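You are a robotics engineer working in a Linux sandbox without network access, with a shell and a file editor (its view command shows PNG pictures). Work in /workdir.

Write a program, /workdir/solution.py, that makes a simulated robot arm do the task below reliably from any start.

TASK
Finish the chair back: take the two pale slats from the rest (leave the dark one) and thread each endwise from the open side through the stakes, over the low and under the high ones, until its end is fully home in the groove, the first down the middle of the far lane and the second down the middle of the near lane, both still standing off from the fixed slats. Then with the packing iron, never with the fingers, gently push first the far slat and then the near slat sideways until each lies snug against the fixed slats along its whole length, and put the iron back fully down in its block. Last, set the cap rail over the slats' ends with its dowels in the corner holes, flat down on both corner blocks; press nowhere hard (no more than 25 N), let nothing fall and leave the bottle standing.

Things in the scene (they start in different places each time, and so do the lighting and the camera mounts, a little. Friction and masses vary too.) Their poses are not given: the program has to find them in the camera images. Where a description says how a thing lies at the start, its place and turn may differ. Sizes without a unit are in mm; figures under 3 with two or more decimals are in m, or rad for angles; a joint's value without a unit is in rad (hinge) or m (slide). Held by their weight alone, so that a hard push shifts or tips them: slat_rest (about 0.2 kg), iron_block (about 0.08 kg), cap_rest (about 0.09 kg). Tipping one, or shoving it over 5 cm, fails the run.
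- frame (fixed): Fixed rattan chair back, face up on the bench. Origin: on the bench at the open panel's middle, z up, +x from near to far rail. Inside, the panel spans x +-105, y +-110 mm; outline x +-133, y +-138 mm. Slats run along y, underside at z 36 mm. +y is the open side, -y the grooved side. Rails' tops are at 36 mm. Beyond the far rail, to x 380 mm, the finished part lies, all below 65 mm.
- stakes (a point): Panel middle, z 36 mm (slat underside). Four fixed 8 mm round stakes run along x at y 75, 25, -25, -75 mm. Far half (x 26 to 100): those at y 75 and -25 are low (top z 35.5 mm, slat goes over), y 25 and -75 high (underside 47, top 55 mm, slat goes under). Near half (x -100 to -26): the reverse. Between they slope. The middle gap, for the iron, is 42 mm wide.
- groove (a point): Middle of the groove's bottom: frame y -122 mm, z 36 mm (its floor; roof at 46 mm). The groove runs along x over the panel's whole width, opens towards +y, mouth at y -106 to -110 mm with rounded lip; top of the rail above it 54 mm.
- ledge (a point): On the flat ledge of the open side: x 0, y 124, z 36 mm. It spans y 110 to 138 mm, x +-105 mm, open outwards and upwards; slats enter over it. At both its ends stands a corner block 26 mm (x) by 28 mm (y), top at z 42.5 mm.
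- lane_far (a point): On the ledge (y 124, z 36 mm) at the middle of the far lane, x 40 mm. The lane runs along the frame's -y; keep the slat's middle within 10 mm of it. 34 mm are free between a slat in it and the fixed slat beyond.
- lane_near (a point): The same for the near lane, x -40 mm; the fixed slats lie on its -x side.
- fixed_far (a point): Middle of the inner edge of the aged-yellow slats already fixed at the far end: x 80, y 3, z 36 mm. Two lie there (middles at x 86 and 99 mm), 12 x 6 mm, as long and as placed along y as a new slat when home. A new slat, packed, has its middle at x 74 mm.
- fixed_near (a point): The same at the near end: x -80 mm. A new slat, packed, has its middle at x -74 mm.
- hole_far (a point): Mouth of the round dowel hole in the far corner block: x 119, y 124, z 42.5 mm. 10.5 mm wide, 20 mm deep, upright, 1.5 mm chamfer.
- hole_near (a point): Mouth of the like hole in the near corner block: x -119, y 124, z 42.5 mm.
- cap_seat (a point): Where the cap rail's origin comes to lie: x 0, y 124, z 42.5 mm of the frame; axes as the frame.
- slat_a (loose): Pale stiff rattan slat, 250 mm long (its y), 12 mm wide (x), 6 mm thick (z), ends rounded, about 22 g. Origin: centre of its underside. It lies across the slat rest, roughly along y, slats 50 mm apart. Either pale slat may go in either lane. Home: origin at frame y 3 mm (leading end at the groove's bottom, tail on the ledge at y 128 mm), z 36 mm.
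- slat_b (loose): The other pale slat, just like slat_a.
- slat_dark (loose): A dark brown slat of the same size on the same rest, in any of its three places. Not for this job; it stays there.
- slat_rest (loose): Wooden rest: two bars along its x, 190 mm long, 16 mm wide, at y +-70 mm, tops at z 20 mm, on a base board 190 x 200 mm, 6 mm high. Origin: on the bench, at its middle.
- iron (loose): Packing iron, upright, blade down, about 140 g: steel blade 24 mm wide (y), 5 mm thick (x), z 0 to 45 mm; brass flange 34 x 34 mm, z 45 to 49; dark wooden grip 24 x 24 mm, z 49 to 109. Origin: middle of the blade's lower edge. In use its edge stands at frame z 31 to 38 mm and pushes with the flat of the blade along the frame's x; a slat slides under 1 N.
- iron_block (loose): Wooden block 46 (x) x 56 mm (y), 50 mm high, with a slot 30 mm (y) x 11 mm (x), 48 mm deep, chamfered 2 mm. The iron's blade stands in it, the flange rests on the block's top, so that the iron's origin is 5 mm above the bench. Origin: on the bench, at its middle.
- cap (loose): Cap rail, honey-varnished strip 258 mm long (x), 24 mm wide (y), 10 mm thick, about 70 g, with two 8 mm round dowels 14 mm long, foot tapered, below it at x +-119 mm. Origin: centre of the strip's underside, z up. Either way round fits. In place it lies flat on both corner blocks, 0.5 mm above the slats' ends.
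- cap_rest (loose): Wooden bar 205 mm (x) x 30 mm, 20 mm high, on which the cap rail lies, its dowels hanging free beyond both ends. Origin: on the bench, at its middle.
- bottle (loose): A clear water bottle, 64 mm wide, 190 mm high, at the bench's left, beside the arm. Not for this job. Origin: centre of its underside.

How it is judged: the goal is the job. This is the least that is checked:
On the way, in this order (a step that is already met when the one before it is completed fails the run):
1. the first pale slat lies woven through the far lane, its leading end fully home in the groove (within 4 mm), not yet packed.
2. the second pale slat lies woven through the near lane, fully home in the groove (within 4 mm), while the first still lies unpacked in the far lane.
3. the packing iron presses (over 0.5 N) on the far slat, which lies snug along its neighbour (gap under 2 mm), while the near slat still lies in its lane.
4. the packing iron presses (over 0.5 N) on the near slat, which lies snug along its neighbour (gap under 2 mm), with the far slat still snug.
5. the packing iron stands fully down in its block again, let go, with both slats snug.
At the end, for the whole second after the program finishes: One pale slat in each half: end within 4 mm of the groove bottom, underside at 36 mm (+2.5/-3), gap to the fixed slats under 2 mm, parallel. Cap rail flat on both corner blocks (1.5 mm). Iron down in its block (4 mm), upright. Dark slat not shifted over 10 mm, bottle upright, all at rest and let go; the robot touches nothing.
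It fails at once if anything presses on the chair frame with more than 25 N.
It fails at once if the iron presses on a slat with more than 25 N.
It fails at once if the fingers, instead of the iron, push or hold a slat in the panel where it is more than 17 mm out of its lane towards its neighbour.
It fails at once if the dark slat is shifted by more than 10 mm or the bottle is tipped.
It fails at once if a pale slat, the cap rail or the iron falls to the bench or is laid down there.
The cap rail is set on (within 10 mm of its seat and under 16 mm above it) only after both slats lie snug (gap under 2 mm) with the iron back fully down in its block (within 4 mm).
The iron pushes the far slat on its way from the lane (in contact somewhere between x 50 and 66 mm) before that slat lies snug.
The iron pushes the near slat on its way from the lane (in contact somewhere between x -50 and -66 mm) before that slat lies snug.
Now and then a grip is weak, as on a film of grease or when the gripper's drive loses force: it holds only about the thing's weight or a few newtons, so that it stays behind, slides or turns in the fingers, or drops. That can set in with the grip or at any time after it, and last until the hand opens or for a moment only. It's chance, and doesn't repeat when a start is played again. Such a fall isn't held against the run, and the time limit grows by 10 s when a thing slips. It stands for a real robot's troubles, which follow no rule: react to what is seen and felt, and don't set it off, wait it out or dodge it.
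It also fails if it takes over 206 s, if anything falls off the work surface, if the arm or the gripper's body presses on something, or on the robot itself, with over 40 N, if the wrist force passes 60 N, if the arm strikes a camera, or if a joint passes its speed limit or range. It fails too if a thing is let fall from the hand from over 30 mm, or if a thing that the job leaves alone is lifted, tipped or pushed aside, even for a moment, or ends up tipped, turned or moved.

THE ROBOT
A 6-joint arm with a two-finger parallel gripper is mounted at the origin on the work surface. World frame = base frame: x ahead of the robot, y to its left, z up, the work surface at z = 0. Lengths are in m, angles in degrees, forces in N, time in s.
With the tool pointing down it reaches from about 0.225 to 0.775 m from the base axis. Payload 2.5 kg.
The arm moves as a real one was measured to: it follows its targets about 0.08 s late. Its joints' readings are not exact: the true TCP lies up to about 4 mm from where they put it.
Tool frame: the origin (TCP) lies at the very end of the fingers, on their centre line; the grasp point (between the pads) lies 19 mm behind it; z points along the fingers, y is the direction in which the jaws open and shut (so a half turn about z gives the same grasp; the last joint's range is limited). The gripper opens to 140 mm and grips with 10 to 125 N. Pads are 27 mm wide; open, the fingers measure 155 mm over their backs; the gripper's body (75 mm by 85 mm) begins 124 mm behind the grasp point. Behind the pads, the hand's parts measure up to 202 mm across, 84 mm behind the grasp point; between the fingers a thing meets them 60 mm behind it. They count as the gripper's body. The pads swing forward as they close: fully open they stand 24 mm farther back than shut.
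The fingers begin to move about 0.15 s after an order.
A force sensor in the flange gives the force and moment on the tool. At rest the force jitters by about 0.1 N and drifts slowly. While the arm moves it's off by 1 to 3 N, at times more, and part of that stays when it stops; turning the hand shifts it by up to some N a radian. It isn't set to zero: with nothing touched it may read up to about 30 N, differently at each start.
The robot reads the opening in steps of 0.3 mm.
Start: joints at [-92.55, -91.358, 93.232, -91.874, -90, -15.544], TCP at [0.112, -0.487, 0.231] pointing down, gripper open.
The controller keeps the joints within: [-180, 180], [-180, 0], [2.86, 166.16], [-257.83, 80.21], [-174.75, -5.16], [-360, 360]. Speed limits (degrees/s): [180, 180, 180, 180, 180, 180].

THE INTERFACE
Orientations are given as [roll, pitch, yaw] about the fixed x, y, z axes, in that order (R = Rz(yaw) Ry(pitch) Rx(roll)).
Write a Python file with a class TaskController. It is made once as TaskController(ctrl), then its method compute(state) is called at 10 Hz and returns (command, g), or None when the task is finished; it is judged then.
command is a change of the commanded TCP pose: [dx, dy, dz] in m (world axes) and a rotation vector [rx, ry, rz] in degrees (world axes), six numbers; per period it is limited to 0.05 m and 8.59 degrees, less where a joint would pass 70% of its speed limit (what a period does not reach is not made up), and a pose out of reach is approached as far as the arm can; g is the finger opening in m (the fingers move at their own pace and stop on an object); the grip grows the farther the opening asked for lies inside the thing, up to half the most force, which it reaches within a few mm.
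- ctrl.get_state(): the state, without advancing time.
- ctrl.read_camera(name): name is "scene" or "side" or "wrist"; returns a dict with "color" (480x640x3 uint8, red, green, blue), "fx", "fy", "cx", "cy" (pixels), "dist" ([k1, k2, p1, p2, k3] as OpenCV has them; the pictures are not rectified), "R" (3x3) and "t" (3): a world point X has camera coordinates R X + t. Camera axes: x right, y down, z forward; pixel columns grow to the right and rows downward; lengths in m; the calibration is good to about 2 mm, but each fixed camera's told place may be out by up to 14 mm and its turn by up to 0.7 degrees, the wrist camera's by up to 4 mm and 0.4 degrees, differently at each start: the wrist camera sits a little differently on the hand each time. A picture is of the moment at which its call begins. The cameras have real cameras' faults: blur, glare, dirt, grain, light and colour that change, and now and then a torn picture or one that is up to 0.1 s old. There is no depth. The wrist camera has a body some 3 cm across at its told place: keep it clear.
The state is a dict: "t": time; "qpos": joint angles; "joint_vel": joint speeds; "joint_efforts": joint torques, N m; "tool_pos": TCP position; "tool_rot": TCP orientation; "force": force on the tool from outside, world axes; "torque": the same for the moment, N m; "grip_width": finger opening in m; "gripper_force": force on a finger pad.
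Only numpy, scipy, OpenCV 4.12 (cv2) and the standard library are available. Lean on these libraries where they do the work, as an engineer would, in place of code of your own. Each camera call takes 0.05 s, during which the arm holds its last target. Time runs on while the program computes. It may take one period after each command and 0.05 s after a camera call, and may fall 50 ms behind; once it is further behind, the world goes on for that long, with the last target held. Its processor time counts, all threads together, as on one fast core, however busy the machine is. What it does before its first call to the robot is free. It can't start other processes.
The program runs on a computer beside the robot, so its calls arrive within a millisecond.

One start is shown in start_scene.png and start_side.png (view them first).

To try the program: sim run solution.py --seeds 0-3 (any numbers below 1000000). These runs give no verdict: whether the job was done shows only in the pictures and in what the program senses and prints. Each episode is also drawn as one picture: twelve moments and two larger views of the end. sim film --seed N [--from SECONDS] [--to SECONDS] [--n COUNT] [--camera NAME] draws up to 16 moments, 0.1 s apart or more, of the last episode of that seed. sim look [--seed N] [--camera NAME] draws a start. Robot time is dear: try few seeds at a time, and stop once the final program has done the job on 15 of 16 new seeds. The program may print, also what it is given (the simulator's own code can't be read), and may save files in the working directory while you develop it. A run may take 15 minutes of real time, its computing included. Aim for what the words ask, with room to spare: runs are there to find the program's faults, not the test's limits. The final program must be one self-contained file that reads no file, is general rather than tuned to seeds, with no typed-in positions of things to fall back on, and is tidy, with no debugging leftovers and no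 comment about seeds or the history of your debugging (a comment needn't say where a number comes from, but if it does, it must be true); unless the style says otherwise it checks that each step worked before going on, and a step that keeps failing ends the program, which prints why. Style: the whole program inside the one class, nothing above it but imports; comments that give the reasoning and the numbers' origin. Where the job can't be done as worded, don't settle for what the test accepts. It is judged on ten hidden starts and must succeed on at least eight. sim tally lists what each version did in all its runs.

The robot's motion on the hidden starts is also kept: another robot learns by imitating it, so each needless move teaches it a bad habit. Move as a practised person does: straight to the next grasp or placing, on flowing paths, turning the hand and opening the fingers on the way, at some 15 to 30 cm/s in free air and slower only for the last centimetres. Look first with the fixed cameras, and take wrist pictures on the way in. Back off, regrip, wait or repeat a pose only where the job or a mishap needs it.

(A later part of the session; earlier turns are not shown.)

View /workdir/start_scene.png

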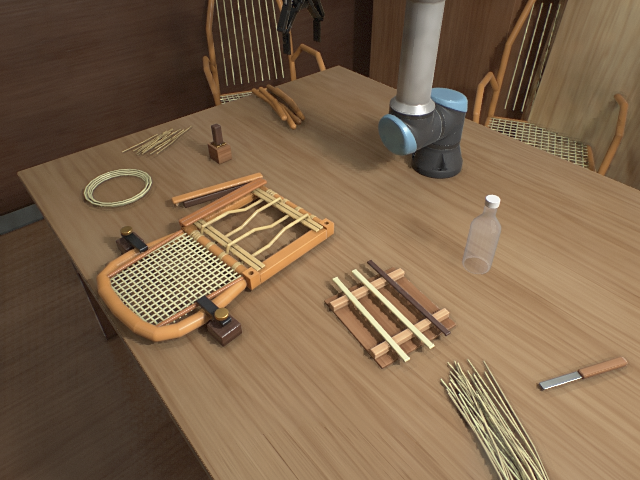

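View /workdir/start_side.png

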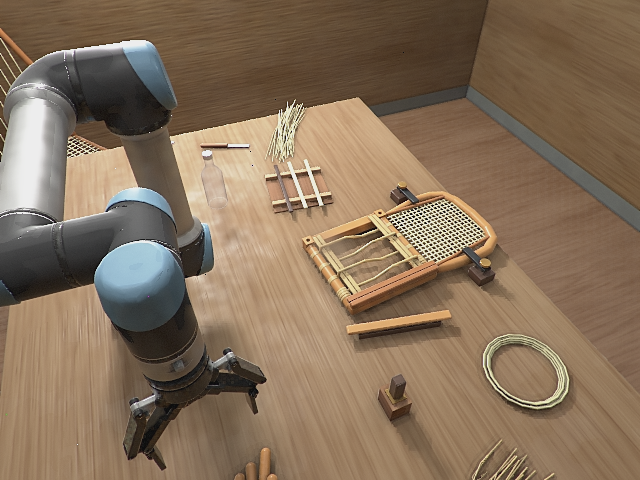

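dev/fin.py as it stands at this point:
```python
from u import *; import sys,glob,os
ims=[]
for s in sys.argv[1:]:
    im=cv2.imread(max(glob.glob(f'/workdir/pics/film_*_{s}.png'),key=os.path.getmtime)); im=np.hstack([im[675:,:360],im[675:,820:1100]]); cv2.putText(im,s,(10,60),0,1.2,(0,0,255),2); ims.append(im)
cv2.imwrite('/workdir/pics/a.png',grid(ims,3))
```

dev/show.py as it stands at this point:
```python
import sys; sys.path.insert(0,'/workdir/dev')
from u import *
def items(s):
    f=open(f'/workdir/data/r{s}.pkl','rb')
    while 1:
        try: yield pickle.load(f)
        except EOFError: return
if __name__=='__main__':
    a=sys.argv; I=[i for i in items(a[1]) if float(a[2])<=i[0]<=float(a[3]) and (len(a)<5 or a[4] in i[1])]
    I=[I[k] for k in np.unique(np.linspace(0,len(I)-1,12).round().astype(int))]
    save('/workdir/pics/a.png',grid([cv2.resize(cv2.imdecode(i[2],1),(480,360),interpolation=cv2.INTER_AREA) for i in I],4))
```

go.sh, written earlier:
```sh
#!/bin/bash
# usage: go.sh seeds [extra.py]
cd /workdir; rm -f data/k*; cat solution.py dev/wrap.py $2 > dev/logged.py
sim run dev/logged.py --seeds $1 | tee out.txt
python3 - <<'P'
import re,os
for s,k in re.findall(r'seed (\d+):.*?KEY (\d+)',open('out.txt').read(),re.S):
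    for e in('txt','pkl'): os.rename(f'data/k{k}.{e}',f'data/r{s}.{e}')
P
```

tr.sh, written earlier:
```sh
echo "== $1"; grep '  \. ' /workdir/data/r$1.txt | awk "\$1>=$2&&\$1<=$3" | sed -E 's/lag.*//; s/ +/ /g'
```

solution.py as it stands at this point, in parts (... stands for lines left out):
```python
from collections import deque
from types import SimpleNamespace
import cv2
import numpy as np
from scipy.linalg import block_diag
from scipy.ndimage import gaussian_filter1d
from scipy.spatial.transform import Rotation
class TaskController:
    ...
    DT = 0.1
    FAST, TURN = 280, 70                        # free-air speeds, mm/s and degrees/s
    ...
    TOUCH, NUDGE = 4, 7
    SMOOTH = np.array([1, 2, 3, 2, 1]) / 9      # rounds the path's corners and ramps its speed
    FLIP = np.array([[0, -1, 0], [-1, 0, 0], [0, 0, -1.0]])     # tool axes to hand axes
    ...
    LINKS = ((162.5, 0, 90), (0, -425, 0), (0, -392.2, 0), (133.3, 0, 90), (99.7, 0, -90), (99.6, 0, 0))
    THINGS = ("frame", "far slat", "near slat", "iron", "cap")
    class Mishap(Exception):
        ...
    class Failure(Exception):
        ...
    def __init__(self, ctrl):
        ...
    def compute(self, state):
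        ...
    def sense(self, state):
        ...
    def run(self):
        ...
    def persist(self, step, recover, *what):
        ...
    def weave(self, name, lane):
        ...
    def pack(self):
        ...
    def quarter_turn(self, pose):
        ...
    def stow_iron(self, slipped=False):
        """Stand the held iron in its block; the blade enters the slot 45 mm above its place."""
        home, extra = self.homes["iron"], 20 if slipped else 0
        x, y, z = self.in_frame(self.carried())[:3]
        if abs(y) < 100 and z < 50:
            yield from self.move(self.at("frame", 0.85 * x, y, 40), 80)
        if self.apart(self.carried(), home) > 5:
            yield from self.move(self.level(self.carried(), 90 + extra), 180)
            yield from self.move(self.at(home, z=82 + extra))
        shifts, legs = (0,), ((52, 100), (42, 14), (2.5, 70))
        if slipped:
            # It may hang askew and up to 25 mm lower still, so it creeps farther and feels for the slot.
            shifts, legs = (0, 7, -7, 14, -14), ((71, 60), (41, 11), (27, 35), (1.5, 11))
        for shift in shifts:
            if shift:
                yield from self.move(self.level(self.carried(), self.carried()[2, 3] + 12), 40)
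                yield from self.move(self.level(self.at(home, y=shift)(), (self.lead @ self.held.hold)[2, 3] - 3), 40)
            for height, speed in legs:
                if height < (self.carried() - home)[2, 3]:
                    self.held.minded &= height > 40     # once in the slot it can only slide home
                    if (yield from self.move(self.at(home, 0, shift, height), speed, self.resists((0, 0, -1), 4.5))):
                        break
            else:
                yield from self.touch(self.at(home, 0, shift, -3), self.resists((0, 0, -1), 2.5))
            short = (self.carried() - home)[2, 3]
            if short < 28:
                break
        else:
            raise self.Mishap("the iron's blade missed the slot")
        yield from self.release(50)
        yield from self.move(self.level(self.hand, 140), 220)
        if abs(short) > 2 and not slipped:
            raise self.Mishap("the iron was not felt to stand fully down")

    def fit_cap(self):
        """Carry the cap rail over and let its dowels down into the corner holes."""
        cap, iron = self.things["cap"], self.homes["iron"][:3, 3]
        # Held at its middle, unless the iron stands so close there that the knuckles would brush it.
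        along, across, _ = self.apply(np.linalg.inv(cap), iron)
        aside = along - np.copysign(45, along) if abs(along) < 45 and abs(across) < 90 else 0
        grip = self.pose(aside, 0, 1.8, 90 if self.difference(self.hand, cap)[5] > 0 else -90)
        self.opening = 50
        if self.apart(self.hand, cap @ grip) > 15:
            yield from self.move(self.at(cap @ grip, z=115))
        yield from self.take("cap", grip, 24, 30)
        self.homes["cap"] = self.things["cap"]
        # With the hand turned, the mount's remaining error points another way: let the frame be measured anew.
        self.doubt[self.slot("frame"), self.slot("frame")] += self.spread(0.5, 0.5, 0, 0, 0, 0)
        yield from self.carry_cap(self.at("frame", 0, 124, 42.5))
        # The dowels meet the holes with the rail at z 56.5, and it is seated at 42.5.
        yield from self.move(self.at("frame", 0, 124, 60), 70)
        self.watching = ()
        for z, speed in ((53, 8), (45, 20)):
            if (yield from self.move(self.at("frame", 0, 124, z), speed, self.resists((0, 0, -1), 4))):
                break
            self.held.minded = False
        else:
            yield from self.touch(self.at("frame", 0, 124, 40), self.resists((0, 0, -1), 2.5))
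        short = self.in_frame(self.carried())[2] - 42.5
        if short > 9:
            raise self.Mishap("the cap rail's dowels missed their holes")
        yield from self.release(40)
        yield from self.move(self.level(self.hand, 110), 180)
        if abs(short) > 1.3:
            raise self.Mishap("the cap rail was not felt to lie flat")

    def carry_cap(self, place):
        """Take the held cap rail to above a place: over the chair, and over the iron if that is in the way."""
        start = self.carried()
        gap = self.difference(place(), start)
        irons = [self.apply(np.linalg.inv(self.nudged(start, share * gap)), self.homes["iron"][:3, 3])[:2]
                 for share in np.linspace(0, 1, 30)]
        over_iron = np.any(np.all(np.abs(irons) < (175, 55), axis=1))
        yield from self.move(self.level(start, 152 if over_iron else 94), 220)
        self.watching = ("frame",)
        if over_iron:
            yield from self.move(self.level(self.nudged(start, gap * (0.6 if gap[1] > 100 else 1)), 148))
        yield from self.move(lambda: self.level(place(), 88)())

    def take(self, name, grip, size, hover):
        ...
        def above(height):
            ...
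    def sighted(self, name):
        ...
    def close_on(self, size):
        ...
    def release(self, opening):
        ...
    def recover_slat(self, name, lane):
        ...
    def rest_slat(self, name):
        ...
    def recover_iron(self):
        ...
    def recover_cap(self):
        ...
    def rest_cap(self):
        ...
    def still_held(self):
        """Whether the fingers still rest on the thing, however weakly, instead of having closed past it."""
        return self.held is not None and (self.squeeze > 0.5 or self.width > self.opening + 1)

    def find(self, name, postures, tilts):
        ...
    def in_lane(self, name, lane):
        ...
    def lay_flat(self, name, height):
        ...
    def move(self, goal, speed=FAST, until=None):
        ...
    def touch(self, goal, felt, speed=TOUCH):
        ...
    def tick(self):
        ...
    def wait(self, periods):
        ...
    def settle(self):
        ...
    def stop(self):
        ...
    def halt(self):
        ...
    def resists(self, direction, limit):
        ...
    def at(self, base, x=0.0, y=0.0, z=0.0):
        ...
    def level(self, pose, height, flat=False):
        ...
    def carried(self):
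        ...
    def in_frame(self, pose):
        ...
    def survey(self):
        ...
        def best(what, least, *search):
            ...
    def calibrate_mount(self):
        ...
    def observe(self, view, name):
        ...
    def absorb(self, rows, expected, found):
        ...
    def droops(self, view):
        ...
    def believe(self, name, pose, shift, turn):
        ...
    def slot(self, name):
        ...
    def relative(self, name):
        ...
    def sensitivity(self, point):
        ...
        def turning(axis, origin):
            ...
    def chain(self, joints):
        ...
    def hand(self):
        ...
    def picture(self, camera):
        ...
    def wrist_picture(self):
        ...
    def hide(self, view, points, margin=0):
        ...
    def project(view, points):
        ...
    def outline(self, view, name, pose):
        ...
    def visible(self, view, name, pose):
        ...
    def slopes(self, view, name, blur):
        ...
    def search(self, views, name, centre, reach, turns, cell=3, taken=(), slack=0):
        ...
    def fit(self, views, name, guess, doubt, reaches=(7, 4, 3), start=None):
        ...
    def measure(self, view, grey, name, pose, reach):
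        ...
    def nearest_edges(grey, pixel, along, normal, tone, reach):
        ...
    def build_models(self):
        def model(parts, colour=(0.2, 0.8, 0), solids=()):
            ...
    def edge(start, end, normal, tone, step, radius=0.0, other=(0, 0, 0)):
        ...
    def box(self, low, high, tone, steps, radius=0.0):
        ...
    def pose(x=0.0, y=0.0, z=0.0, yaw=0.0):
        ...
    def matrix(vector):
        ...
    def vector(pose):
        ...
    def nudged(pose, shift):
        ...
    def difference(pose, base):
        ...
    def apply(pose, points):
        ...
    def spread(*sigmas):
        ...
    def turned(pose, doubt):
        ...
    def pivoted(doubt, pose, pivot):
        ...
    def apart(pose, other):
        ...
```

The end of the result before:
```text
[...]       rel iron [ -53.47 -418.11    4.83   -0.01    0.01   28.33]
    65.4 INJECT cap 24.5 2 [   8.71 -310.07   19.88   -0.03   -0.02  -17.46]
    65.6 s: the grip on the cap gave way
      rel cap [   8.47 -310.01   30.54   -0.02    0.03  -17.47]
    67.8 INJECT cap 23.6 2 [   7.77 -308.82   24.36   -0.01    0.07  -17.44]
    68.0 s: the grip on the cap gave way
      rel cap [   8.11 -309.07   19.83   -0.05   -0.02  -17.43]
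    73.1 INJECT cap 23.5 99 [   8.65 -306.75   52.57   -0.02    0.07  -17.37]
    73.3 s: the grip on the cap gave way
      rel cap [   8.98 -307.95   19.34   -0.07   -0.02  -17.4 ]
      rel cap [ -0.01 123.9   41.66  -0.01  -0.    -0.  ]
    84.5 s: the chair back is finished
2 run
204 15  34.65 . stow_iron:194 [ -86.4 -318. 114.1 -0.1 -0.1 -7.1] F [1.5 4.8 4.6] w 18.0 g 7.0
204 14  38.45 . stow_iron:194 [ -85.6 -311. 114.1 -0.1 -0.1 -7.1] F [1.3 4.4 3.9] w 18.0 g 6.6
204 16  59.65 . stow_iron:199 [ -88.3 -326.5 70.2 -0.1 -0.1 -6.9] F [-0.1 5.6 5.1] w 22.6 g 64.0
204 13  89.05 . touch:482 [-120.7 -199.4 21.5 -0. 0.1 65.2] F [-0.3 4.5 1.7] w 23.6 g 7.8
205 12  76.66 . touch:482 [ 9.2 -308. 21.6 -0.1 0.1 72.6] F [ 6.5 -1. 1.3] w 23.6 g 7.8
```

```bash
cd /workdir; python3 - <<'P'
s=open('solution.py').read()
def r(a,b):
    global s
    assert s.count(a)==1,a
    s=s.replace(a,b)
r("        return self.held is not None and (self.squeeze > 0.5 or self.width > self.opening + 1)\n",
  "        return self.held is not None and self.width - self.opening > (0.2 if self.squeeze > 0.5 else 1)\n")
r("            if short < 28:\n","            if short < 28 or not self.still_held():\n")
open('solution.py','w').write(s)
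P
sim run solution.py --seeds 300-307 | grep -v -E "printed|drawn" | sed 's/peaks.*limit)://'; cd dev; python3 fin.py 300 301 302 303 304 305 306 307
```

View /workdir/pics/a.png

```text
seed 300: ran (47.83 s, 0.58 s of it while the program computed)
   {'wrist_N': 8.52, 'joint_speed': 0.5}
    46.5 s: the chair back is finished
seed 301: ran (53.93 s, 0.43 s of it while the program computed)
   {'wrist_N': 6.44, 'joint_speed': 0.33}
    25.9 s: the grip on the iron gave way
    52.6 s: the chair back is finished
seed 302: ran (48.45 s, 0.45 s of it while the program computed)
   {'wrist_N': 7.27, 'joint_speed': 0.41}
    47.1 s: the chair back is finished
seed 303: ran (80.53 s, 2.38 s of it while the program computed)
   {'wrist_N': 7.76, 'joint_speed': 0.48}
    7.7 s: the grip on the far slat gave way
    27.7 s: the far slat was not felt to reach the bottom of the groove
    79.2 s: the chair back is finished
seed 304: ran (48.33 s, 0.53 s of it while the program computed)
   {'wrist_N': 9.33, 'joint_speed': 0.41}
    47.0 s: the chair back is finished
seed 305: ran (66.51 s, 0.51 s of it while the program computed)
   {'wrist_N': 11.53, 'joint_speed': 0.36}
    6.6 s: the grip on the far slat gave way
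    18.5 s: the grip on the near slat gave way
    46.6 s: the grip on the cap gave way
    53.2 s: the cap rail's dowels missed their holes
    65.2 s: the chair back is finished
seed 306: ran (47.12 s, 0.52 s of it while the program computed)
   {'wrist_N': 6.4, 'joint_speed': 0.47}
    45.8 s: the chair back is finished
seed 307: ran (60.64 s, 0.49 s of it while the program computed)
   {'wrist_N': 8.66, 'joint_speed': 0.32}
    16.9 s: the grip on the near slat gave way
    47.0 s: the cap rail's dowels missed their holes
    59.3 s: the chair back is finished
8 run
```

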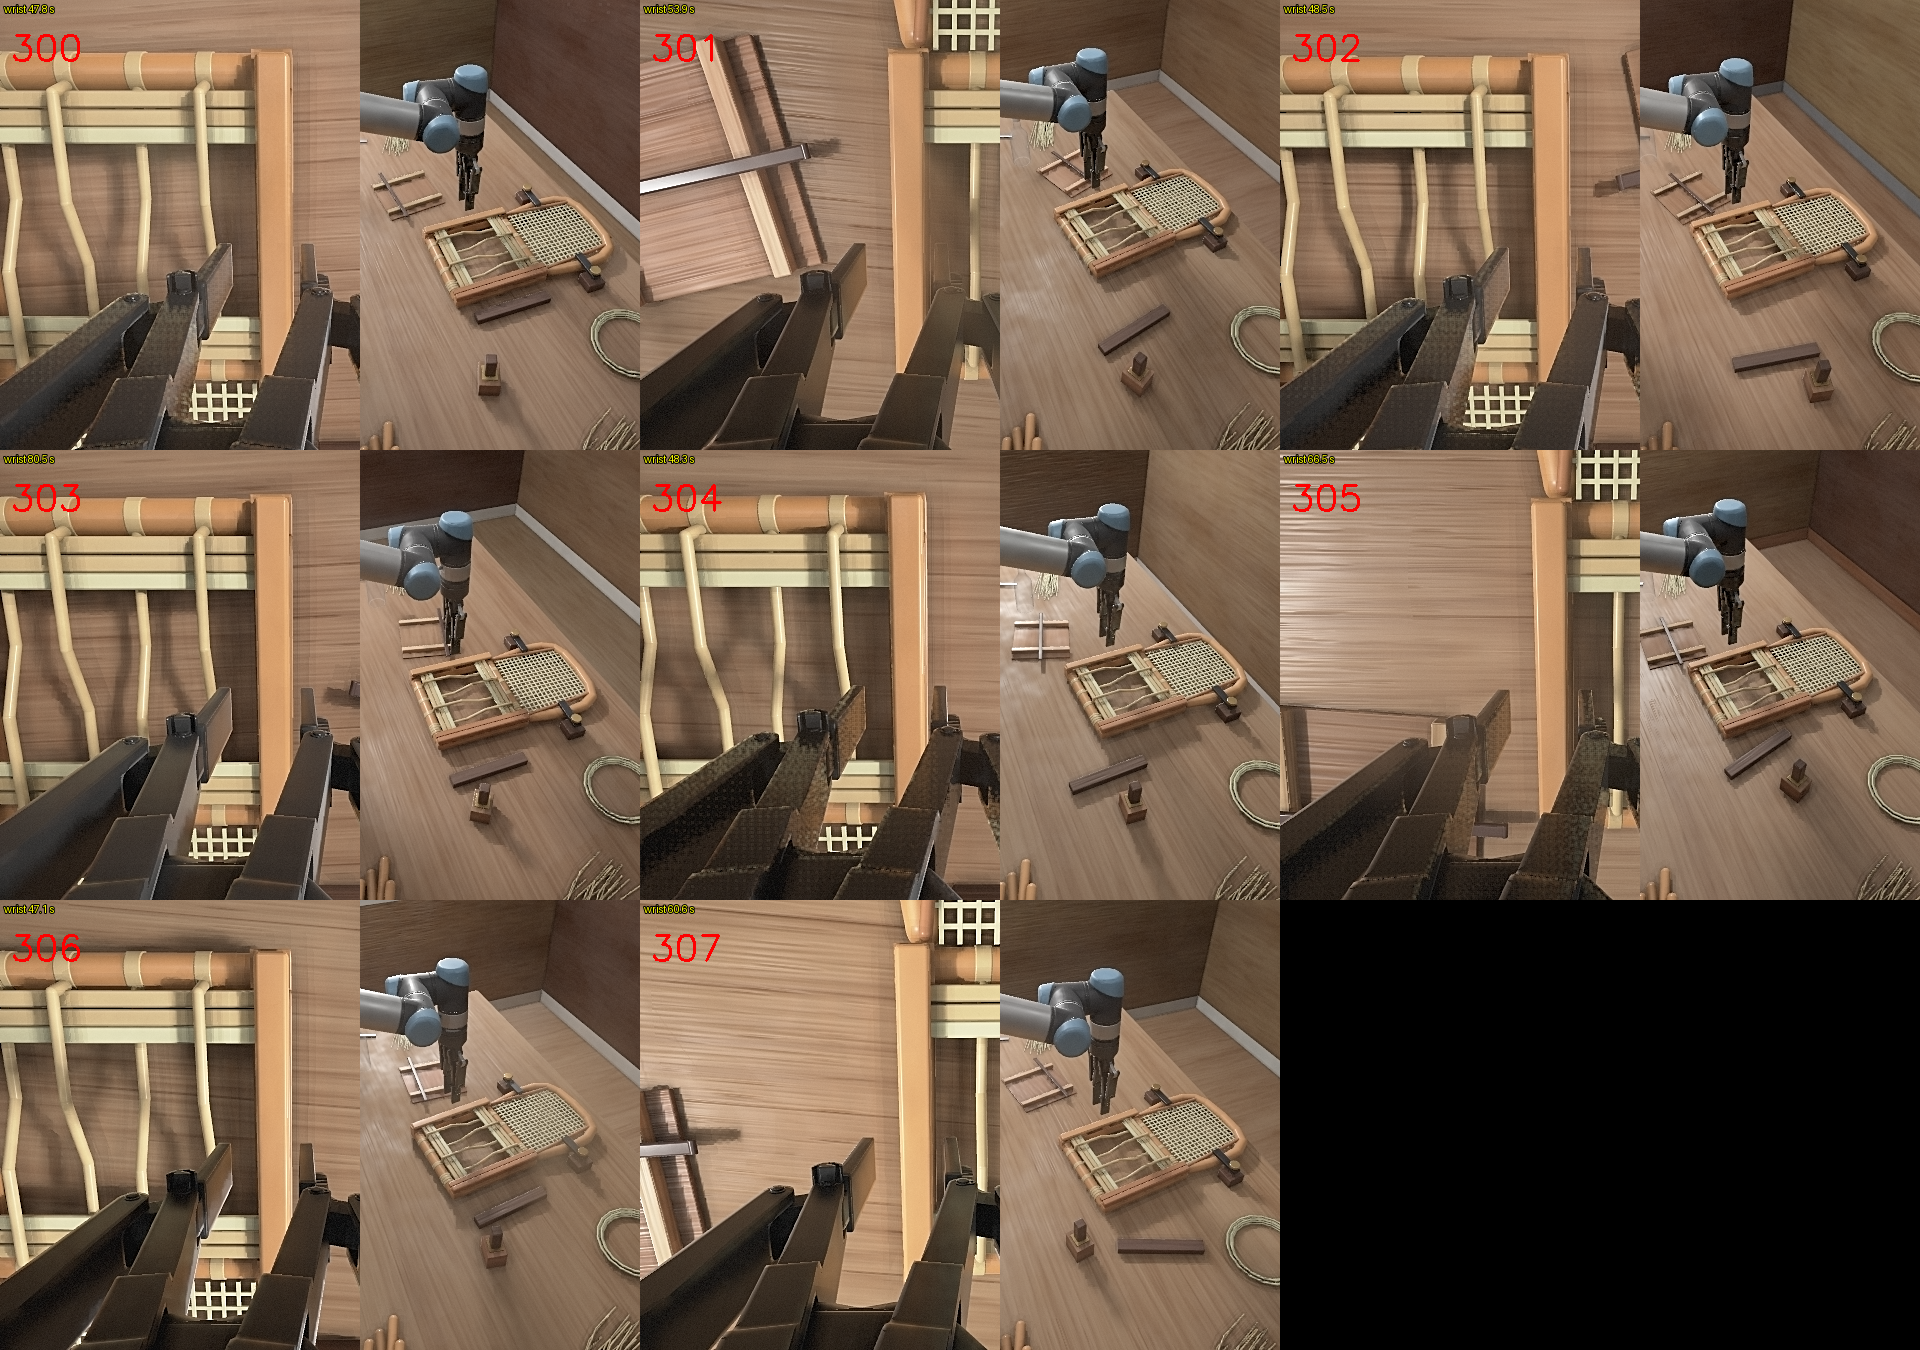

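```bash
cd /workdir; sim film --seed 307 --from 46.4 --to 47.1 --n 4 --camera wrist; cd dev; ./go.sh 305 | grep -v -E "KEY|printed|drawn"; ./go.sh 307 | grep -v -E "KEY|printed|drawn"; for s in 305 307; do grep -E "obs cap" ../data/r$s.txt; grep "obs frame" ../data/r$s.txt | tail -22 | sed 's/shift.*pose//'; grep -E '  \. +(fit_cap|touch)' ../data/r$s.txt | tail -42 | head -30| sed -E 's/ +/ /g'; done
```

```text
picture: /workdir/pics/part_1_307.png
seed 305: ran (61.63 s, 1.32 s of it while the program computed)
  peaks (forces smoothed over 0.04 s; joint_speed as a share of its limit): {'wrist_N': 9.69, 'joint_speed': 0.36}
      rel far slat [39.97  3.16 36.73  0.05  0.01  0.01]
    17.1 s: the grip on the near slat gave way
      rel near slat [-98.44 298.19  21.43   0.01  -0.05  -6.7 ]
      rel near slat [-40.02   2.96  36.79   0.02   0.     0.  ]
      rel iron [ -37.42 -331.26    4.93   -0.     -0.01   19.59]
      rel cap [  0.05 123.93  42.11  -0.01  -0.02  -0.  ]
    60.3 s: the chair back is finished
    offsets [ 0.02  0.36 -0.17 -0.31  0.12  1.71] mount [ 1.57  0.51  2.98 -0.03  0.01 -0.19]
1 run
seed 307: ran (68.73 s, 0.53 s of it while the program computed)
  peaks (forces smoothed over 0.04 s; joint_speed as a share of its limit): {'wrist_N': 9.07, 'joint_speed': 0.31}
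      rel far slat [39.97  3.32 36.65  0.06  0.01  0.01]
      rel near slat [-40.03   2.99  36.75   0.03   0.     0.  ]
      rel iron [-227.04 -191.39    4.92   -0.01   -0.01    2.62]
    44.9 s: the cap rail's dowels missed their holes
      rel cap [ -51.15 -275.29   19.82   -0.04    0.    -27.35]
    55.1 s: the cap rail's dowels missed their holes
      rel cap [ -50.72 -274.6    19.95   -0.06   -0.    -27.43]
      rel cap [ -0.31 124.11  42.36   0.01   0.04   0.  ]
    67.4 s: the chair back is finished
    offsets [ 0.03  0.4  -0.23 -0.32  0.04  1.87] mount [ 4.63  1.9   2.35  0.2   0.   -0.36]
1 run
 52.62 obs cap ok  sup 0.92 n 35 shift [-4.64 -0.43 -0.26  0.02 -0.22  0.2 ] pose [ 498.11 -269.75   19.74   14.92]
 52.98 obs cap ok  sup 1.00 n 39 shift [ 0.27 -0.15 -0.64  0.13  0.13 -0.04] pose [ 498.58 -270.11   19.35   14.68]
 53.33 obs cap ok  sup 0.95 n 35 shift [-0.05  0.29 -2.19  0.36 -0.3  -0.13] pose [ 498.68 -270.07   17.8    14.36]
 54.27 obs cap ok  sup 0.81 n 25 shift [ 0.14  0.13 -0.41  0.79  0.19  0.15] pose [ 498.88 -269.99   19.57   14.53]
  2.85 obs frame ok  sup 1.00 n 41  [569.16 -60.59   0.63   0.53]
  3.20 obs frame ok  sup 1.00 n 53  [569.58 -59.27  -1.74   0.67]
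  3.55 obs frame BAD sup 0.57 n 41  [568.65 -51.63   0.46   0.45]
  3.90 obs frame ok  sup 0.78 n 52  [570.65 -59.08  -1.06   0.58]
  8.90 obs frame ok  sup 0.73 n 22  [570.44 -62.47   2.55   0.51]
  9.25 obs frame ok  sup 0.89 n 34  [570.72 -61.9    1.99   0.57]
  9.60 obs frame ok  sup 0.85 n 41  [570.55 -61.58   1.7    0.57]
  9.95 obs frame ok  sup 0.73 n 44  [570.35 -61.35   1.32   0.55]
 10.30 obs frame ok  sup 0.81 n 50  [569.82 -60.74   0.03   0.46]
 12.35 obs frame ok  sup 0.70 n 45  [569.67 -60.8    0.36   0.39]
 12.70 obs frame ok  sup 0.69 n 52  [569.28 -60.27  -0.38   0.4 ]
 13.05 obs frame BAD sup 0.34 n 22  [562.97 -57.26   7.51   0.3 ]
 13.40 obs frame BAD sup 0.57 n 16  [568.06 -57.9   -1.57   0.48]
 32.27 obs frame ok  sup 0.72 n 18  [570.28 -61.45   1.49   0.49]
 32.62 obs frame ok  sup 0.84 n 27  [570.67 -60.52  -0.1    0.55]
 32.98 obs frame ok  sup 0.75 n 33  [570.32 -61.32   1.76   0.49]
 33.33 obs frame ok  sup 0.77 n 37  [570.3  -60.83   0.82   0.5 ]
 55.38 obs frame BAD sup 0.76 n 13  [571.57 -58.91   2.23   0.5 ]
 55.73 obs frame ok  sup 0.81 n 30  [572.18 -58.15   0.85   0.52]
 56.08 obs frame BAD sup 0.57 n 24  [571.83 -59.75   1.53   0.55]
 56.42 obs frame BAD sup 0.52 n 23  [569.   -58.79   3.57   0.53]
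 56.77 obs frame ok  sup 0.82 n 32  [568.74 -60.18   1.81   0.56]
 54.42 . touch:482 [ -73. -209. 21.7 -0. 0. 103.8] F [-21.1 -17.4 30.7] w 36.0 g 0.0
 54.52 . touch:482 [ -73. -209. 21.7 -0. 0. 103.8] F [-21.1 -17.2 30.6] w 26.0 g 0.3
 54.62 . touch:482 [ -72.9 -209.1 22.1 -0. 0. 103.8] F [-22.3 -16.1 36.5] w 20.2 g 58.3
 56.42 . fit_cap:229 [-16.4 48.4 91.3 -0. -0. 93.2] F [-20.8 -18.2 30. ] w 20.2 g 58.0
 56.58 . fit_cap:229 [-10.4 76.9 90.4 -0. -0. 92. ] F [-21.6 -19.5 29.9] w 20.2 g 58.0
 56.67 . fit_cap:229 [-5.7 98.2 88.9 -0. -0. 91.1] F [-20.4 -17.6 29.6] w 20.2 g 58.0
 56.77 . fit_cap:229 [ -2.3 113.8 85.6 0. -0.1 90.5] F [-20.4 -17.3 30.5] w 20.2 g 58.0
 56.92 . fit_cap:232 [ -0.5 122.1 80.2 0. -0.1 90.1] F [-20.7 -17.8 31.1] w 20.2 g 58.0
 57.02 . fit_cap:232 [ -0.2 123.9 74.3 0. -0.1 90. ] F [-20.6 -17.9 30.6] w 20.2 g 58.0
 57.12 . fit_cap:232 [ -0.2 123.9 68.5 0. -0. 90. ] F [-20.6 -17.9 30.1] w 20.2 g 58.0
 57.23 . fit_cap:232 [ -0.1 123.7 64.2 0. -0. 90. ] F [-21. -17.9 30.2] w 20.2 g 58.0
 57.33 . fit_cap:232 [ -0.1 123.7 61.7 -0. -0. 90. ] F [-20.9 -17.9 30.1] w 20.2 g 58.0
 57.42 . fit_cap:232 [ -0. 123.7 60.4 -0. -0. 90. ] F [-20.8 -18. 30.3] w 20.2 g 58.0
 57.52 . fit_cap:232 [ -0. 123.7 59.6 -0. -0. 90. ] F [-20.6 -17.7 30. ] w 20.2 g 58.0
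 57.62 . fit_cap:232 [ -0. 123.7 58.8 -0. -0. 90. ] F [-20.9 -17.7 30.3] w 20.2 g 58.0
 57.73 . fit_cap:232 [ -0.1 123.8 58. -0. -0. 90. ] F [-20.9 -18.1 30.2] w 20.2 g 58.0
 57.83 . fit_cap:232 [ -0.1 123.9 57.3 -0. -0. 90. ] F [-20.6 -17.8 30.5] w 20.2 g 58.0
 57.92 . fit_cap:232 [ -0.1 123.9 56.5 -0. -0. 90. ] F [-20.8 -17.9 30.3] w 20.2 g 58.0
 58.02 . fit_cap:232 [ -0.1 124. 55.5 -0. -0. 90. ] F [-20.7 -18. 30.4] w 20.2 g 58.0
 58.12 . fit_cap:232 [ -0.1 124. 54.2 -0. 0. 90. ] F [-20.4 -17.8 30.6] w 20.2 g 58.0
 58.23 . touch:479 [ -0.1 123.9 52.6 -0. 0. 90. ] F [-20.5 -18. 30.1] w 20.2 g 58.0
 58.33 . touch:479 [ -0.1 123.9 50.7 -0. 0. 90. ] F [-20.6 -18.4 30.5] w 20.2 g 58.0
 58.42 . touch:479 [ -0.1 123.9 49. -0. 0. 90. ] F [-20.7 -18.3 30.5] w 20.2 g 58.0
 58.52 . touch:479 [ -0.1 123.9 47.7 -0. 0. 90. ] F [-20.5 -18.4 30.5] w 20.2 g 58.0
 58.62 . touch:479 [ -0.1 123.9 46.8 -0. 0. 90. ] F [-20.4 -18.4 30.7] w 20.2 g 58.0
 58.73 . touch:479 [ -0.1 123.9 46.3 -0. 0. 90. ] F [-20.6 -18.4 30.5] w 20.2 g 58.0
 58.83 . touch:479 [ -0.1 123.9 45.9 -0. 0. 90. ] F [-20.3 -18.3 30.6] w 20.2 g 58.0
 58.92 . touch:479 [ -0.1 123.9 45.5 -0. 0. 90. ] F [-20.3 -18.2 30.6] w 20.2 g 58.0
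 59.02 . touch:479 [ -0.1 123.9 45.2 -0. 0. 90. ] F [-20.3 -18.2 30.6] w 20.2 g 58.0
 59.12 . touch:479 [ -0.1 123.9 44.8 -0. 0. 90. ] F [-20.7 -18.3 30.7] w 20.2 g 58.0
 39.33 obs cap ok  sup 0.92 n 35 shift [-2.84 -0.96 -0.11  0.2  -0.03  0.61] pose [ 553.07 -402.84   19.89  -22.02]
 39.68 obs cap ok  sup 0.97 n 39 shift [ 0.77 -0.73 -0.23  0.28 -0.26 -0.21] pose [ 553.36 -403.54   19.76  -22.38]
 40.03 obs cap ok  sup 0.97 n 38 shift [-0.12 -0.02 -2.27  0.17  0.03  0.03] pose [ 552.81 -403.5    17.74  -22.43]
 40.98 obs cap ok  sup 0.81 n 26 shift [-0.23 -0.2  -0.31  0.28 -0.18  0.03] pose [ 552.68 -403.72   19.7   -22.42]
 49.98 obs cap ok  sup 0.77 n 24 shift [ 0.42  0.56 -0.63  0.28 -0.58 -0.04] pose [ 553.19 -403.08   19.37  -22.49]
 50.33 obs cap ok  sup 0.89 n 31 shift [ 0.31  0.28 -1.49  0.14 -1.12 -0.04] pose [ 553.4  -402.88   18.5   -22.54]
 51.18 obs cap ok  sup 0.84 n 27 shift [-0.17 -0.14 -0.91 -0.04 -0.76 -0.01] pose [ 553.04 -403.09   19.07  -22.54]
 60.18 obs cap ok  sup 0.77 n 23 shift [ 0.4   0.52 -0.45  0.28 -0.39 -0.05] pose [ 553.41 -402.47   19.52  -22.59]
 60.53 obs cap ok  sup 0.83 n 29 shift [ 0.44  0.32 -0.91  0.18 -0.85 -0.09] pose [ 553.77 -402.21   19.05  -22.68]
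 61.38 obs cap ok  sup 0.81 n 26 shift [-0.06 -0.15 -0.87 -0.01 -0.77  0.05] pose [ 553.53 -402.44   19.08  -22.62]
 20.03 obs frame ok  sup 0.83 n 19  [ 580.34 -124.04   -0.12    4.93]
 20.38 obs frame ok  sup 0.91 n 29  [ 580.14 -123.68   -0.55    4.91]
 20.73 obs frame ok  sup 0.78 n 32  [ 579.99 -124.57    1.57    4.87]
 21.08 obs frame ok  sup 0.64 n 30  [ 580.14 -123.16   -0.88    4.97]
 42.78 obs frame ok  sup 0.92 n 22  [ 581.29 -122.77   -0.93    5.  ]
 43.13 obs frame ok  sup 0.58 n 21  [ 579.24 -123.99    3.16    5.02]
 43.48 obs frame ok  sup 0.64 n 35  [ 580.38 -124.55    0.64    5.25]
 45.43 obs frame ok  sup 0.91 n 30  [ 580.44 -125.35    0.24    4.9 ]
 45.78 obs frame ok  sup 0.78 n 36  [ 580.52 -125.26   -0.07    4.78]
 46.13 obs frame ok  sup 0.74 n 31  [ 579.67 -125.45    0.47    4.82]
 46.48 obs frame BAD sup 0.75 n 15  [ 579.94 -124.47    0.18    4.9 ]
 46.83 obs frame ok  sup 0.84 n 16  [ 578.89 -123.22    1.42    4.94]
 52.98 obs frame ok  sup 0.88 n 21  [ 580.8  -122.98   -0.88    5.03]
 53.33 obs frame ok  sup 0.68 n 25  [ 579.9  -123.43    1.01    5.04]
 53.68 obs frame ok  sup 0.67 n 37  [ 580.04 -124.75    0.51    5.24]
 55.63 obs frame ok  sup 0.91 n 30  [ 580.35 -125.44    0.32    4.89]
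 55.98 obs frame ok  sup 0.80 n 37  [ 580.44 -125.39   -0.1     4.76]
 56.33 obs frame ok  sup 0.67 n 28  [ 579.14 -125.56    0.85    4.78]
 56.68 obs frame BAD sup 0.42 n 10  [ 580.46 -133.66   -0.36    4.31]
 63.18 obs frame ok  sup 0.92 n 22  [ 580.84 -122.81   -0.97    5.05]
 63.53 obs frame ok  sup 0.68 n 25  [ 579.74 -123.64    1.83    5.11]
 63.88 obs frame ok  sup 0.60 n 33  [ 580.36 -124.56    0.6     5.25]
 61.28 . touch:482 [ -50. -273.9 23.1 0. 0.1 62.4] F [-16.8 -4.6 -6.6] w 36.0 g 0.0
 61.38 . touch:482 [ -50. -273.9 22.1 -0. 0.1 62.4] F [-17.1 -4.3 -6.5] w 36.0 g 0.0
 61.53 . touch:482 [ -49.9 -273.9 21.7 -0. 0.1 62.4] F [-17.2 -4.5 -6.2] w 36.0 g 0.0
 61.63 . touch:482 [ -49.9 -273.9 21.7 -0. 0.1 62.4] F [-17.2 -4.8 -6.3] w 26.0 g 0.0
 61.73 . touch:482 [ -49.8 -274.1 22.1 -0. 0.1 62.4] F [-17.9 -3.9 -2.3] w 20.2 g 58.1
 63.78 . fit_cap:229 [-9.4 46. 91.2 -0. 0. 84.6] F [-16.9 -5.5 -7.1] w 20.2 g 57.9
 63.88 . fit_cap:229 [-6. 74. 90.7 -0. -0. 86.5] F [-17.2 -5.4 -7.3] w 20.2 g 57.9
 64.03 . fit_cap:229 [-3. 99. 89. -0. 0. 88.2] F [-17.8 -7.2 -7.2] w 20.2 g 57.9
 64.13 . fit_cap:229 [ -1.2 113.9 85.9 -0. -0. 89.2] F [-17.9 -5.3 -7.4] w 20.2 g 57.9
 64.23 . fit_cap:232 [ -0.2 121.9 80.7 -0. -0. 89.8] F [-17.8 -5.6 -7.3] w 20.2 g 57.9
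 64.33 . fit_cap:232 [ 0. 124.4 74.5 -0. -0. 90. ] F [-17.7 -5.3 -7.3] w 20.2 g 57.8
 64.43 . fit_cap:232 [ 0. 124.4 68.6 -0. -0. 90. ] F [-17.6 -5.6 -7.6] w 20.2 g 57.8
 64.53 . fit_cap:232 [ 0. 124.1 64.2 -0. -0. 90. ] F [-17.9 -5.7 -7.4] w 20.2 g 57.8
 64.63 . fit_cap:232 [ 0. 124.1 61.7 -0. -0. 90. ] F [-18. -6. -7.1] w 20.2 g 57.8
 64.73 . fit_cap:232 [ 0.1 124.1 60.3 -0. -0. 90. ] F [-17.9 -5.9 -7.1] w 20.2 g 57.8
 64.83 . fit_cap:232 [ 0.1 124. 59.5 -0. -0. 90. ] F [-17.9 -6.1 -7.2] w 20.2 g 57.8
 64.93 . fit_cap:232 [ 0.1 124. 58.8 -0. -0. 90. ] F [-17.6 -5.8 -7.3] w 20.2 g 57.8
 65.03 . fit_cap:232 [ 0.1 124. 58. -0. -0. 90. ] F [-17.8 -5.8 -6.8] w 20.2 g 57.8
 65.13 . fit_cap:232 [ 0.1 124. 57.2 -0. -0. 90. ] F [-17.9 -5.8 -7.2] w 20.2 g 57.8
 65.23 . fit_cap:232 [ 0.1 124. 56.4 -0. -0. 90. ] F [-17.9 -5.9 -7. ] w 20.2 g 57.9
 65.33 . fit_cap:232 [ 0.1 124. 55.5 -0. -0. 90. ] F [-19.2 -5.8 -4.1] w 20.2 g 58.1
 65.43 . fit_cap:232 [ -0. 124.1 54.1 -0. -0. 90. ] F [-19.4 -5.2 -6.1] w 20.2 g 57.9
 65.53 . touch:479 [ -0.1 124.1 52.4 0. -0. 90. ] F [-19.4 -5.3 -6. ] w 20.2 g 57.9
 65.63 . touch:479 [ -0.1 124.1 50.6 0. -0. 90. ] F [-19.4 -5.1 -6.2] w 20.2 g 57.9
 65.73 . touch:479 [ -0.1 124.1 48.9 0. -0. 90. ] F [-19.3 -5. -6.4] w 20.2 g 57.9
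 65.83 . touch:479 [ -0.1 124.1 47.5 0. -0. 90. ] F [-19.4 -5. -6.3] w 20.2 g 57.9
 65.93 . touch:479 [ -0.1 124.1 46.6 0. -0. 90. ] F [-19.6 -5.3 -6.3] w 20.2 g 57.9
 66.03 . touch:479 [ -0.1 124.1 46.1 0. -0. 90. ] F [-19.8 -5. -6.2] w 20.2 g 57.9
 66.13 . touch:479 [ -0.1 124.1 45.7 0. -0. 90. ] F [-19.8 -5.5 -5.9] w 20.2 g 57.9
 66.23 . touch:479 [ -0.1 124.1 45.3 0. -0. 90. ] F [-19.6 -5.2 -6.1] w 20.2 g 57.9
```

```bash
cd /workdir/dev; bash tr.sh 307 44.4 45.1; bash tr.sh 307 54.6 55.3; grep "obs frame" ../data/r307.txt | head -20 | sed 's/shift.*pose//'; python3 show.py 307 39 46.2
```

View /workdir/pics/a.png

```text
== 307
 44.43 . fit_cap:232 [ 0.2 124. 59.6 -0. -0. 90. ] F [-17.9 -5.7 -7.2] w 20.2 g 57.6
 44.53 . fit_cap:232 [ 0.2 124. 58.8 -0. -0. 90. ] F [-17.6 -5.7 -6.9] w 20.2 g 57.6
 44.63 . fit_cap:232 [ 0.2 124. 58. -0. -0. 90. ] F [-17.6 -5.4 -7.1] w 20.2 g 57.6
 44.73 . fit_cap:232 [ 0.2 124. 57.3 -0. -0. 90. ] F [-17.7 -5.5 -6.8] w 20.2 g 57.6
 44.83 . fit_cap:232 [ 0.2 124. 56.4 -0. -0. 90. ] F [-17.6 -5.5 -7.3] w 20.2 g 57.6
 44.93 . fit_cap:232 [ 0.1 124. 55.5 -0. 0. 90. ] F [-19.7 -5.3 -2.8] w 20.2 g 58.0
 45.03 . fit_cap:232 [ -0.1 124. 54.9 0. 0. 90. ] F [-18.8 -5.6 -7.4] w 20.2 g 57.6
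== 307
 54.63 . fit_cap:232 [ 0.2 124. 59.6 -0. -0. 90. ] F [-17.7 -5.7 -7. ] w 20.2 g 57.6
 54.73 . fit_cap:232 [ 0.2 124. 58.8 -0. -0. 90. ] F [-17.9 -5.4 -7.2] w 20.2 g 57.6
 54.83 . fit_cap:232 [ 0.2 124. 58. -0. -0. 90. ] F [-17.6 -5.5 -7.2] w 20.2 g 57.6
 54.93 . fit_cap:232 [ 0.2 124. 57.3 -0. -0. 90. ] F [-17.7 -5.8 -7.1] w 20.2 g 57.6
 55.03 . fit_cap:232 [ 0.2 124. 56.4 -0. -0. 90. ] F [-17.5 -5.7 -6.9] w 20.2 g 57.6
 55.13 . fit_cap:232 [ 0.2 124. 55.5 -0. -0. 90. ] F [-19.6 -5.1 -2.9] w 20.2 g 58.0
 55.23 . fit_cap:232 [ -0. 124.1 54.8 0. -0. 90. ] F [-18.7 -5.7 -7.8] w 20.2 g 57.6
  2.78 obs frame ok  sup 1.00 n 43  [ 578.74 -124.09   -0.48    5.09]
  3.13 obs frame ok  sup 1.00 n 54  [ 580.3  -122.63   -0.87    5.33]
  3.48 obs frame ok  sup 0.80 n 70  [ 580.59 -122.7    -0.32    5.16]
  3.83 obs frame ok  sup 0.72 n 47  [ 581.01 -122.32    0.1     5.14]
  4.18 obs frame ok  sup 0.63 n 22  [ 580.53 -122.02    1.53    5.1 ]
  9.73 obs frame ok  sup 0.80 n 24  [ 580.39 -124.72    2.25    5.07]
 10.08 obs frame ok  sup 0.78 n 28  [ 581.39 -124.16    2.61    5.16]
 10.43 obs frame ok  sup 0.58 n 28  [ 581.32 -124.49    2.51    5.14]
 10.78 obs frame ok  sup 0.81 n 47  [ 581.21 -124.21    2.27    5.08]
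 11.13 obs frame ok  sup 0.79 n 48  [ 580.84 -123.83    1.2     4.98]
 13.18 obs frame ok  sup 0.74 n 45  [ 580.53 -123.74    0.94    4.95]
 13.53 obs frame ok  sup 0.61 n 44  [ 580.01 -122.81    0.61    4.96]
 13.88 obs frame ok  sup 0.71 n 37  [ 579.48 -121.5     1.09    5.03]
 14.23 obs frame ok  sup 0.63 n 19  [ 578.88 -120.3    -0.31    5.09]
 20.03 obs frame ok  sup 0.83 n 19  [ 580.34 -124.04   -0.12    4.93]
 20.38 obs frame ok  sup 0.91 n 29  [ 580.14 -123.68   -0.55    4.91]
 20.73 obs frame ok  sup 0.78 n 32  [ 579.99 -124.57    1.57    4.87]
 21.08 obs frame ok  sup 0.64 n 30  [ 580.14 -123.16   -0.88    4.97]
 42.78 obs frame ok  sup 0.92 n 22  [ 581.29 -122.77   -0.93    5.  ]
 43.13 obs frame ok  sup 0.58 n 21  [ 579.24 -123.99    3.16    5.02]
```

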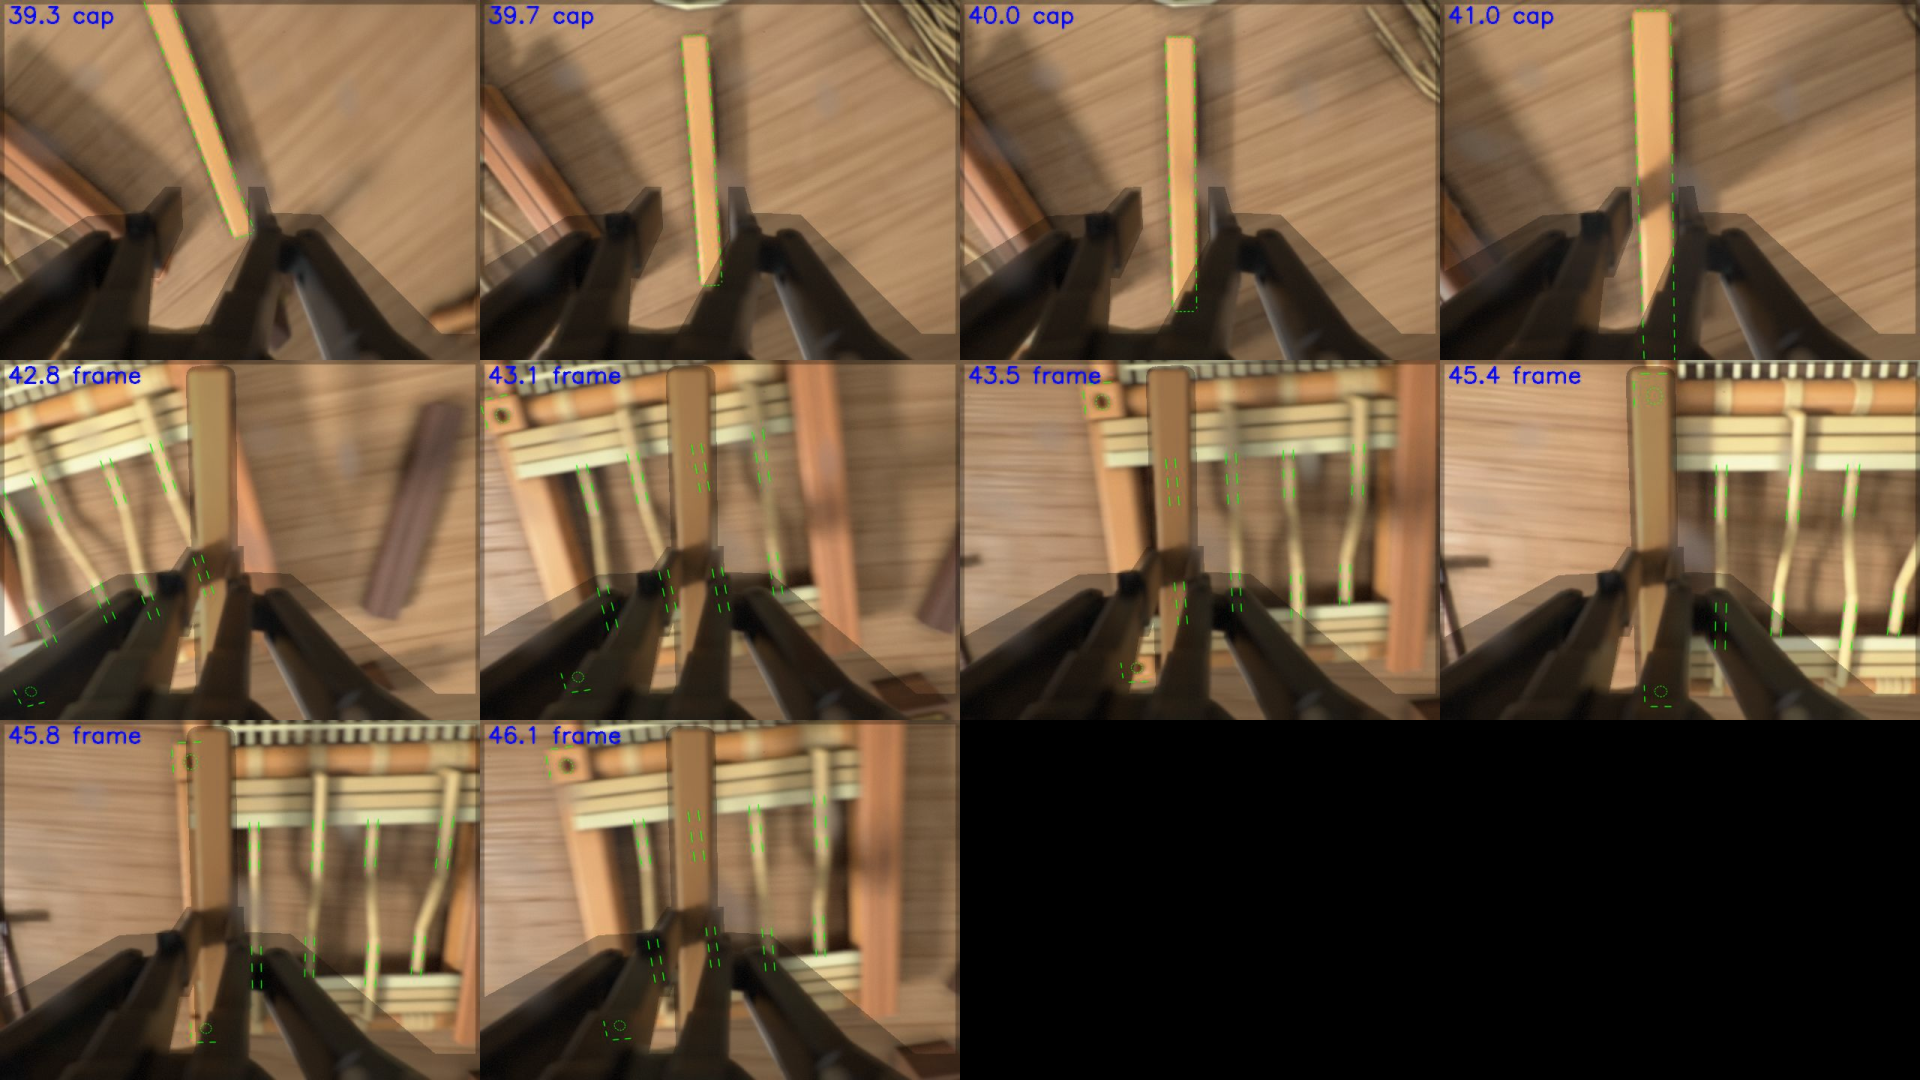

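```bash
cd /workdir; python3 - <<'P'
s=open('solution.py').read()
def r(a,b):
    global s
    assert s.count(a)==1,a
    s=s.replace(a,b)
r('''        for z, speed in ((53, 8), (45, 20)):
            if (yield from self.move(self.at("frame", 0, 124, z), speed, self.resists((0, 0, -1), 4))):
                break
            self.held.minded = False
        else:
            yield from self.touch(self.at("frame", 0, 124, 40), self.resists((0, 0, -1), 2.5))
''','''        if not (yield from self.move(self.at("frame", 0, 124, 56), 8, self.resists((0, 0, -1), 4))):
            yield from self.seat_cap()
''')
r('''    def carry_cap(self''','''    def seat_cap(self):
        """Lower the dowels until the rail rests, giving way to where the holes' chamfers push them."""
        self.held.minded = False        # from here it can only slide home
        free, pressed = self.force, self.resists((0, 0, -1), 4.5)
        for _ in range(4):
            entered = self.in_frame(self.lead @ self.held.hold)[2] - 3.5
            if not ((yield from self.move(self.at("frame", 0, 124, max(entered, 45)), 8, pressed))
                    or (yield from self.move(self.at("frame", 0, 124, 45), 20, pressed))):
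                yield from self.touch(self.at("frame", 0, 124, 40), self.resists((0, 0, -1), 2.5))
                return
            push = (self.force - free)[:2]
            if np.linalg.norm(push) < 1:
                return
            # The dowels have 1.25 mm of play either way, so a step of 1 mm cannot overshoot.
            self.things["frame"] = self.pose(*push / np.linalg.norm(push)) @ self.things["frame"]
            yield from self.move(self.at("frame", 0, 124, self.in_frame(self.carried())[2] + 0.3), 4)

    def carry_cap(self''')
open('solution.py','w').write(s)
P
awk 'length>120' solution.py; cd dev; cat > f6.py <<'P'
_cc=TaskController.carry_cap
def _c(s,p):
    s.held.hold=s.held.hold@s.pose(*((-1.2,0),(1.8,2.0))[s.things['frame'][1,3]>-100]); yield from _cc(s,p)
TaskController.carry_cap=_c
P
for s in 305 307; do ./go.sh $s dev/f6.py | grep -v -E "KEY|printed|drawn"; grep -E '  \. +(seat_cap)' ../data/r$s.txt | sed -E 's/ +/ /g'; done
```

```text
seed 305: ran (42.55 s, 0.45 s of it while the program computed)
  peaks (forces smoothed over 0.04 s; joint_speed as a share of its limit): {'wrist_N': 7.28, 'joint_speed': 0.36}
      rel far slat [39.97  3.29 36.7   0.06  0.01  0.01]
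      rel near slat [-40.04   2.63  36.65   0.07   0.01   0.02]
      rel iron [ -36.95 -331.62    4.93   -0.01   -0.     20.66]
    Traceback (most recent call last):
      File "/workdir/dev/logged.py", line 1025, in compute
        try: r=super().compute(st)
               ~~~~~~~~~~~~~~~^^^^
      File "/workdir/dev/logged.py", line 55, in compute
        next(self.job)
        ~~~~^^^^^^^^^^
      File "/workdir/dev/logged.py", line 91, in run
        yield from self.persist(self.fit_cap, self.recover_cap)
      File "/workdir/dev/logged.py", line 100, in persist
        yield from step(*what)
      File "/workdir/dev/logged.py", line 227, in fit_cap
        yield from self.carry_cap(self.at("frame", 0, 124, 42.5))
      File "/workdir/dev/logged.py", line 1042, in _c
        s.held.hold=s.held.hold@s.pose(*((-1.2,0),(1.8,2.0))[s.things['frame'][1,3]>-100]); yield from _cc(s,p)
                                        ~~~~~~~~~~~~~~~~~~~~^^^^^^^^^^^^^^^^^^^^^^^^^^^^^
    TypeError: tuple indices must be integers or slices, not numpy.bool
    
    offsets [ 0.03  0.38 -0.24 -0.28  0.02  1.82] mount [ 1.61  0.34  2.99 -0.08  0.07 -0.19]
1 run
seed 307: ran (43.3 s, 0.5 s of it while the program computed)
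  peaks (forces smoothed over 0.04 s; joint_speed as a share of its limit): {'wrist_N': 6.14, 'joint_speed': 0.31}
      rel far slat [39.96  1.92 36.59  0.07  0.01  0.01]
      rel near slat [-40.05   1.21  36.54   0.07   0.01   0.01]
      rel iron [-227.04 -190.82    4.87    0.02   -0.01    2.7 ]
    Traceback (most recent call last):
      File "/workdir/dev/logged.py", line 1025, in compute
        try: r=super().compute(st)
               ~~~~~~~~~~~~~~~^^^^
      File "/workdir/dev/logged.py", line 55, in compute
        next(self.job)
        ~~~~^^^^^^^^^^
      File "/workdir/dev/logged.py", line 91, in run
        yield from self.persist(self.fit_cap, self.recover_cap)
      File "/workdir/dev/logged.py", line 100, in persist
        yield from step(*what)
      File "/workdir/dev/logged.py", line 227, in fit_cap
        yield from self.carry_cap(self.at("frame", 0, 124, 42.5))
      File "/workdir/dev/logged.py", line 1042, in _c
        s.held.hold=s.held.hold@s.pose(*((-1.2,0),(1.8,2.0))[s.things['frame'][1,3]>-100]); yield from _cc(s,p)
                                        ~~~~~~~~~~~~~~~~~~~~^^^^^^^^^^^^^^^^^^^^^^^^^^^^^
    TypeError: tuple indices must be integers or slices, not numpy.bool
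    
    offsets [ 0.05  0.4  -0.03 -0.45 -0.22  1.95] mount [ 4.55  2.05  2.36 -0.02  0.07 -0.36]
1 run
```

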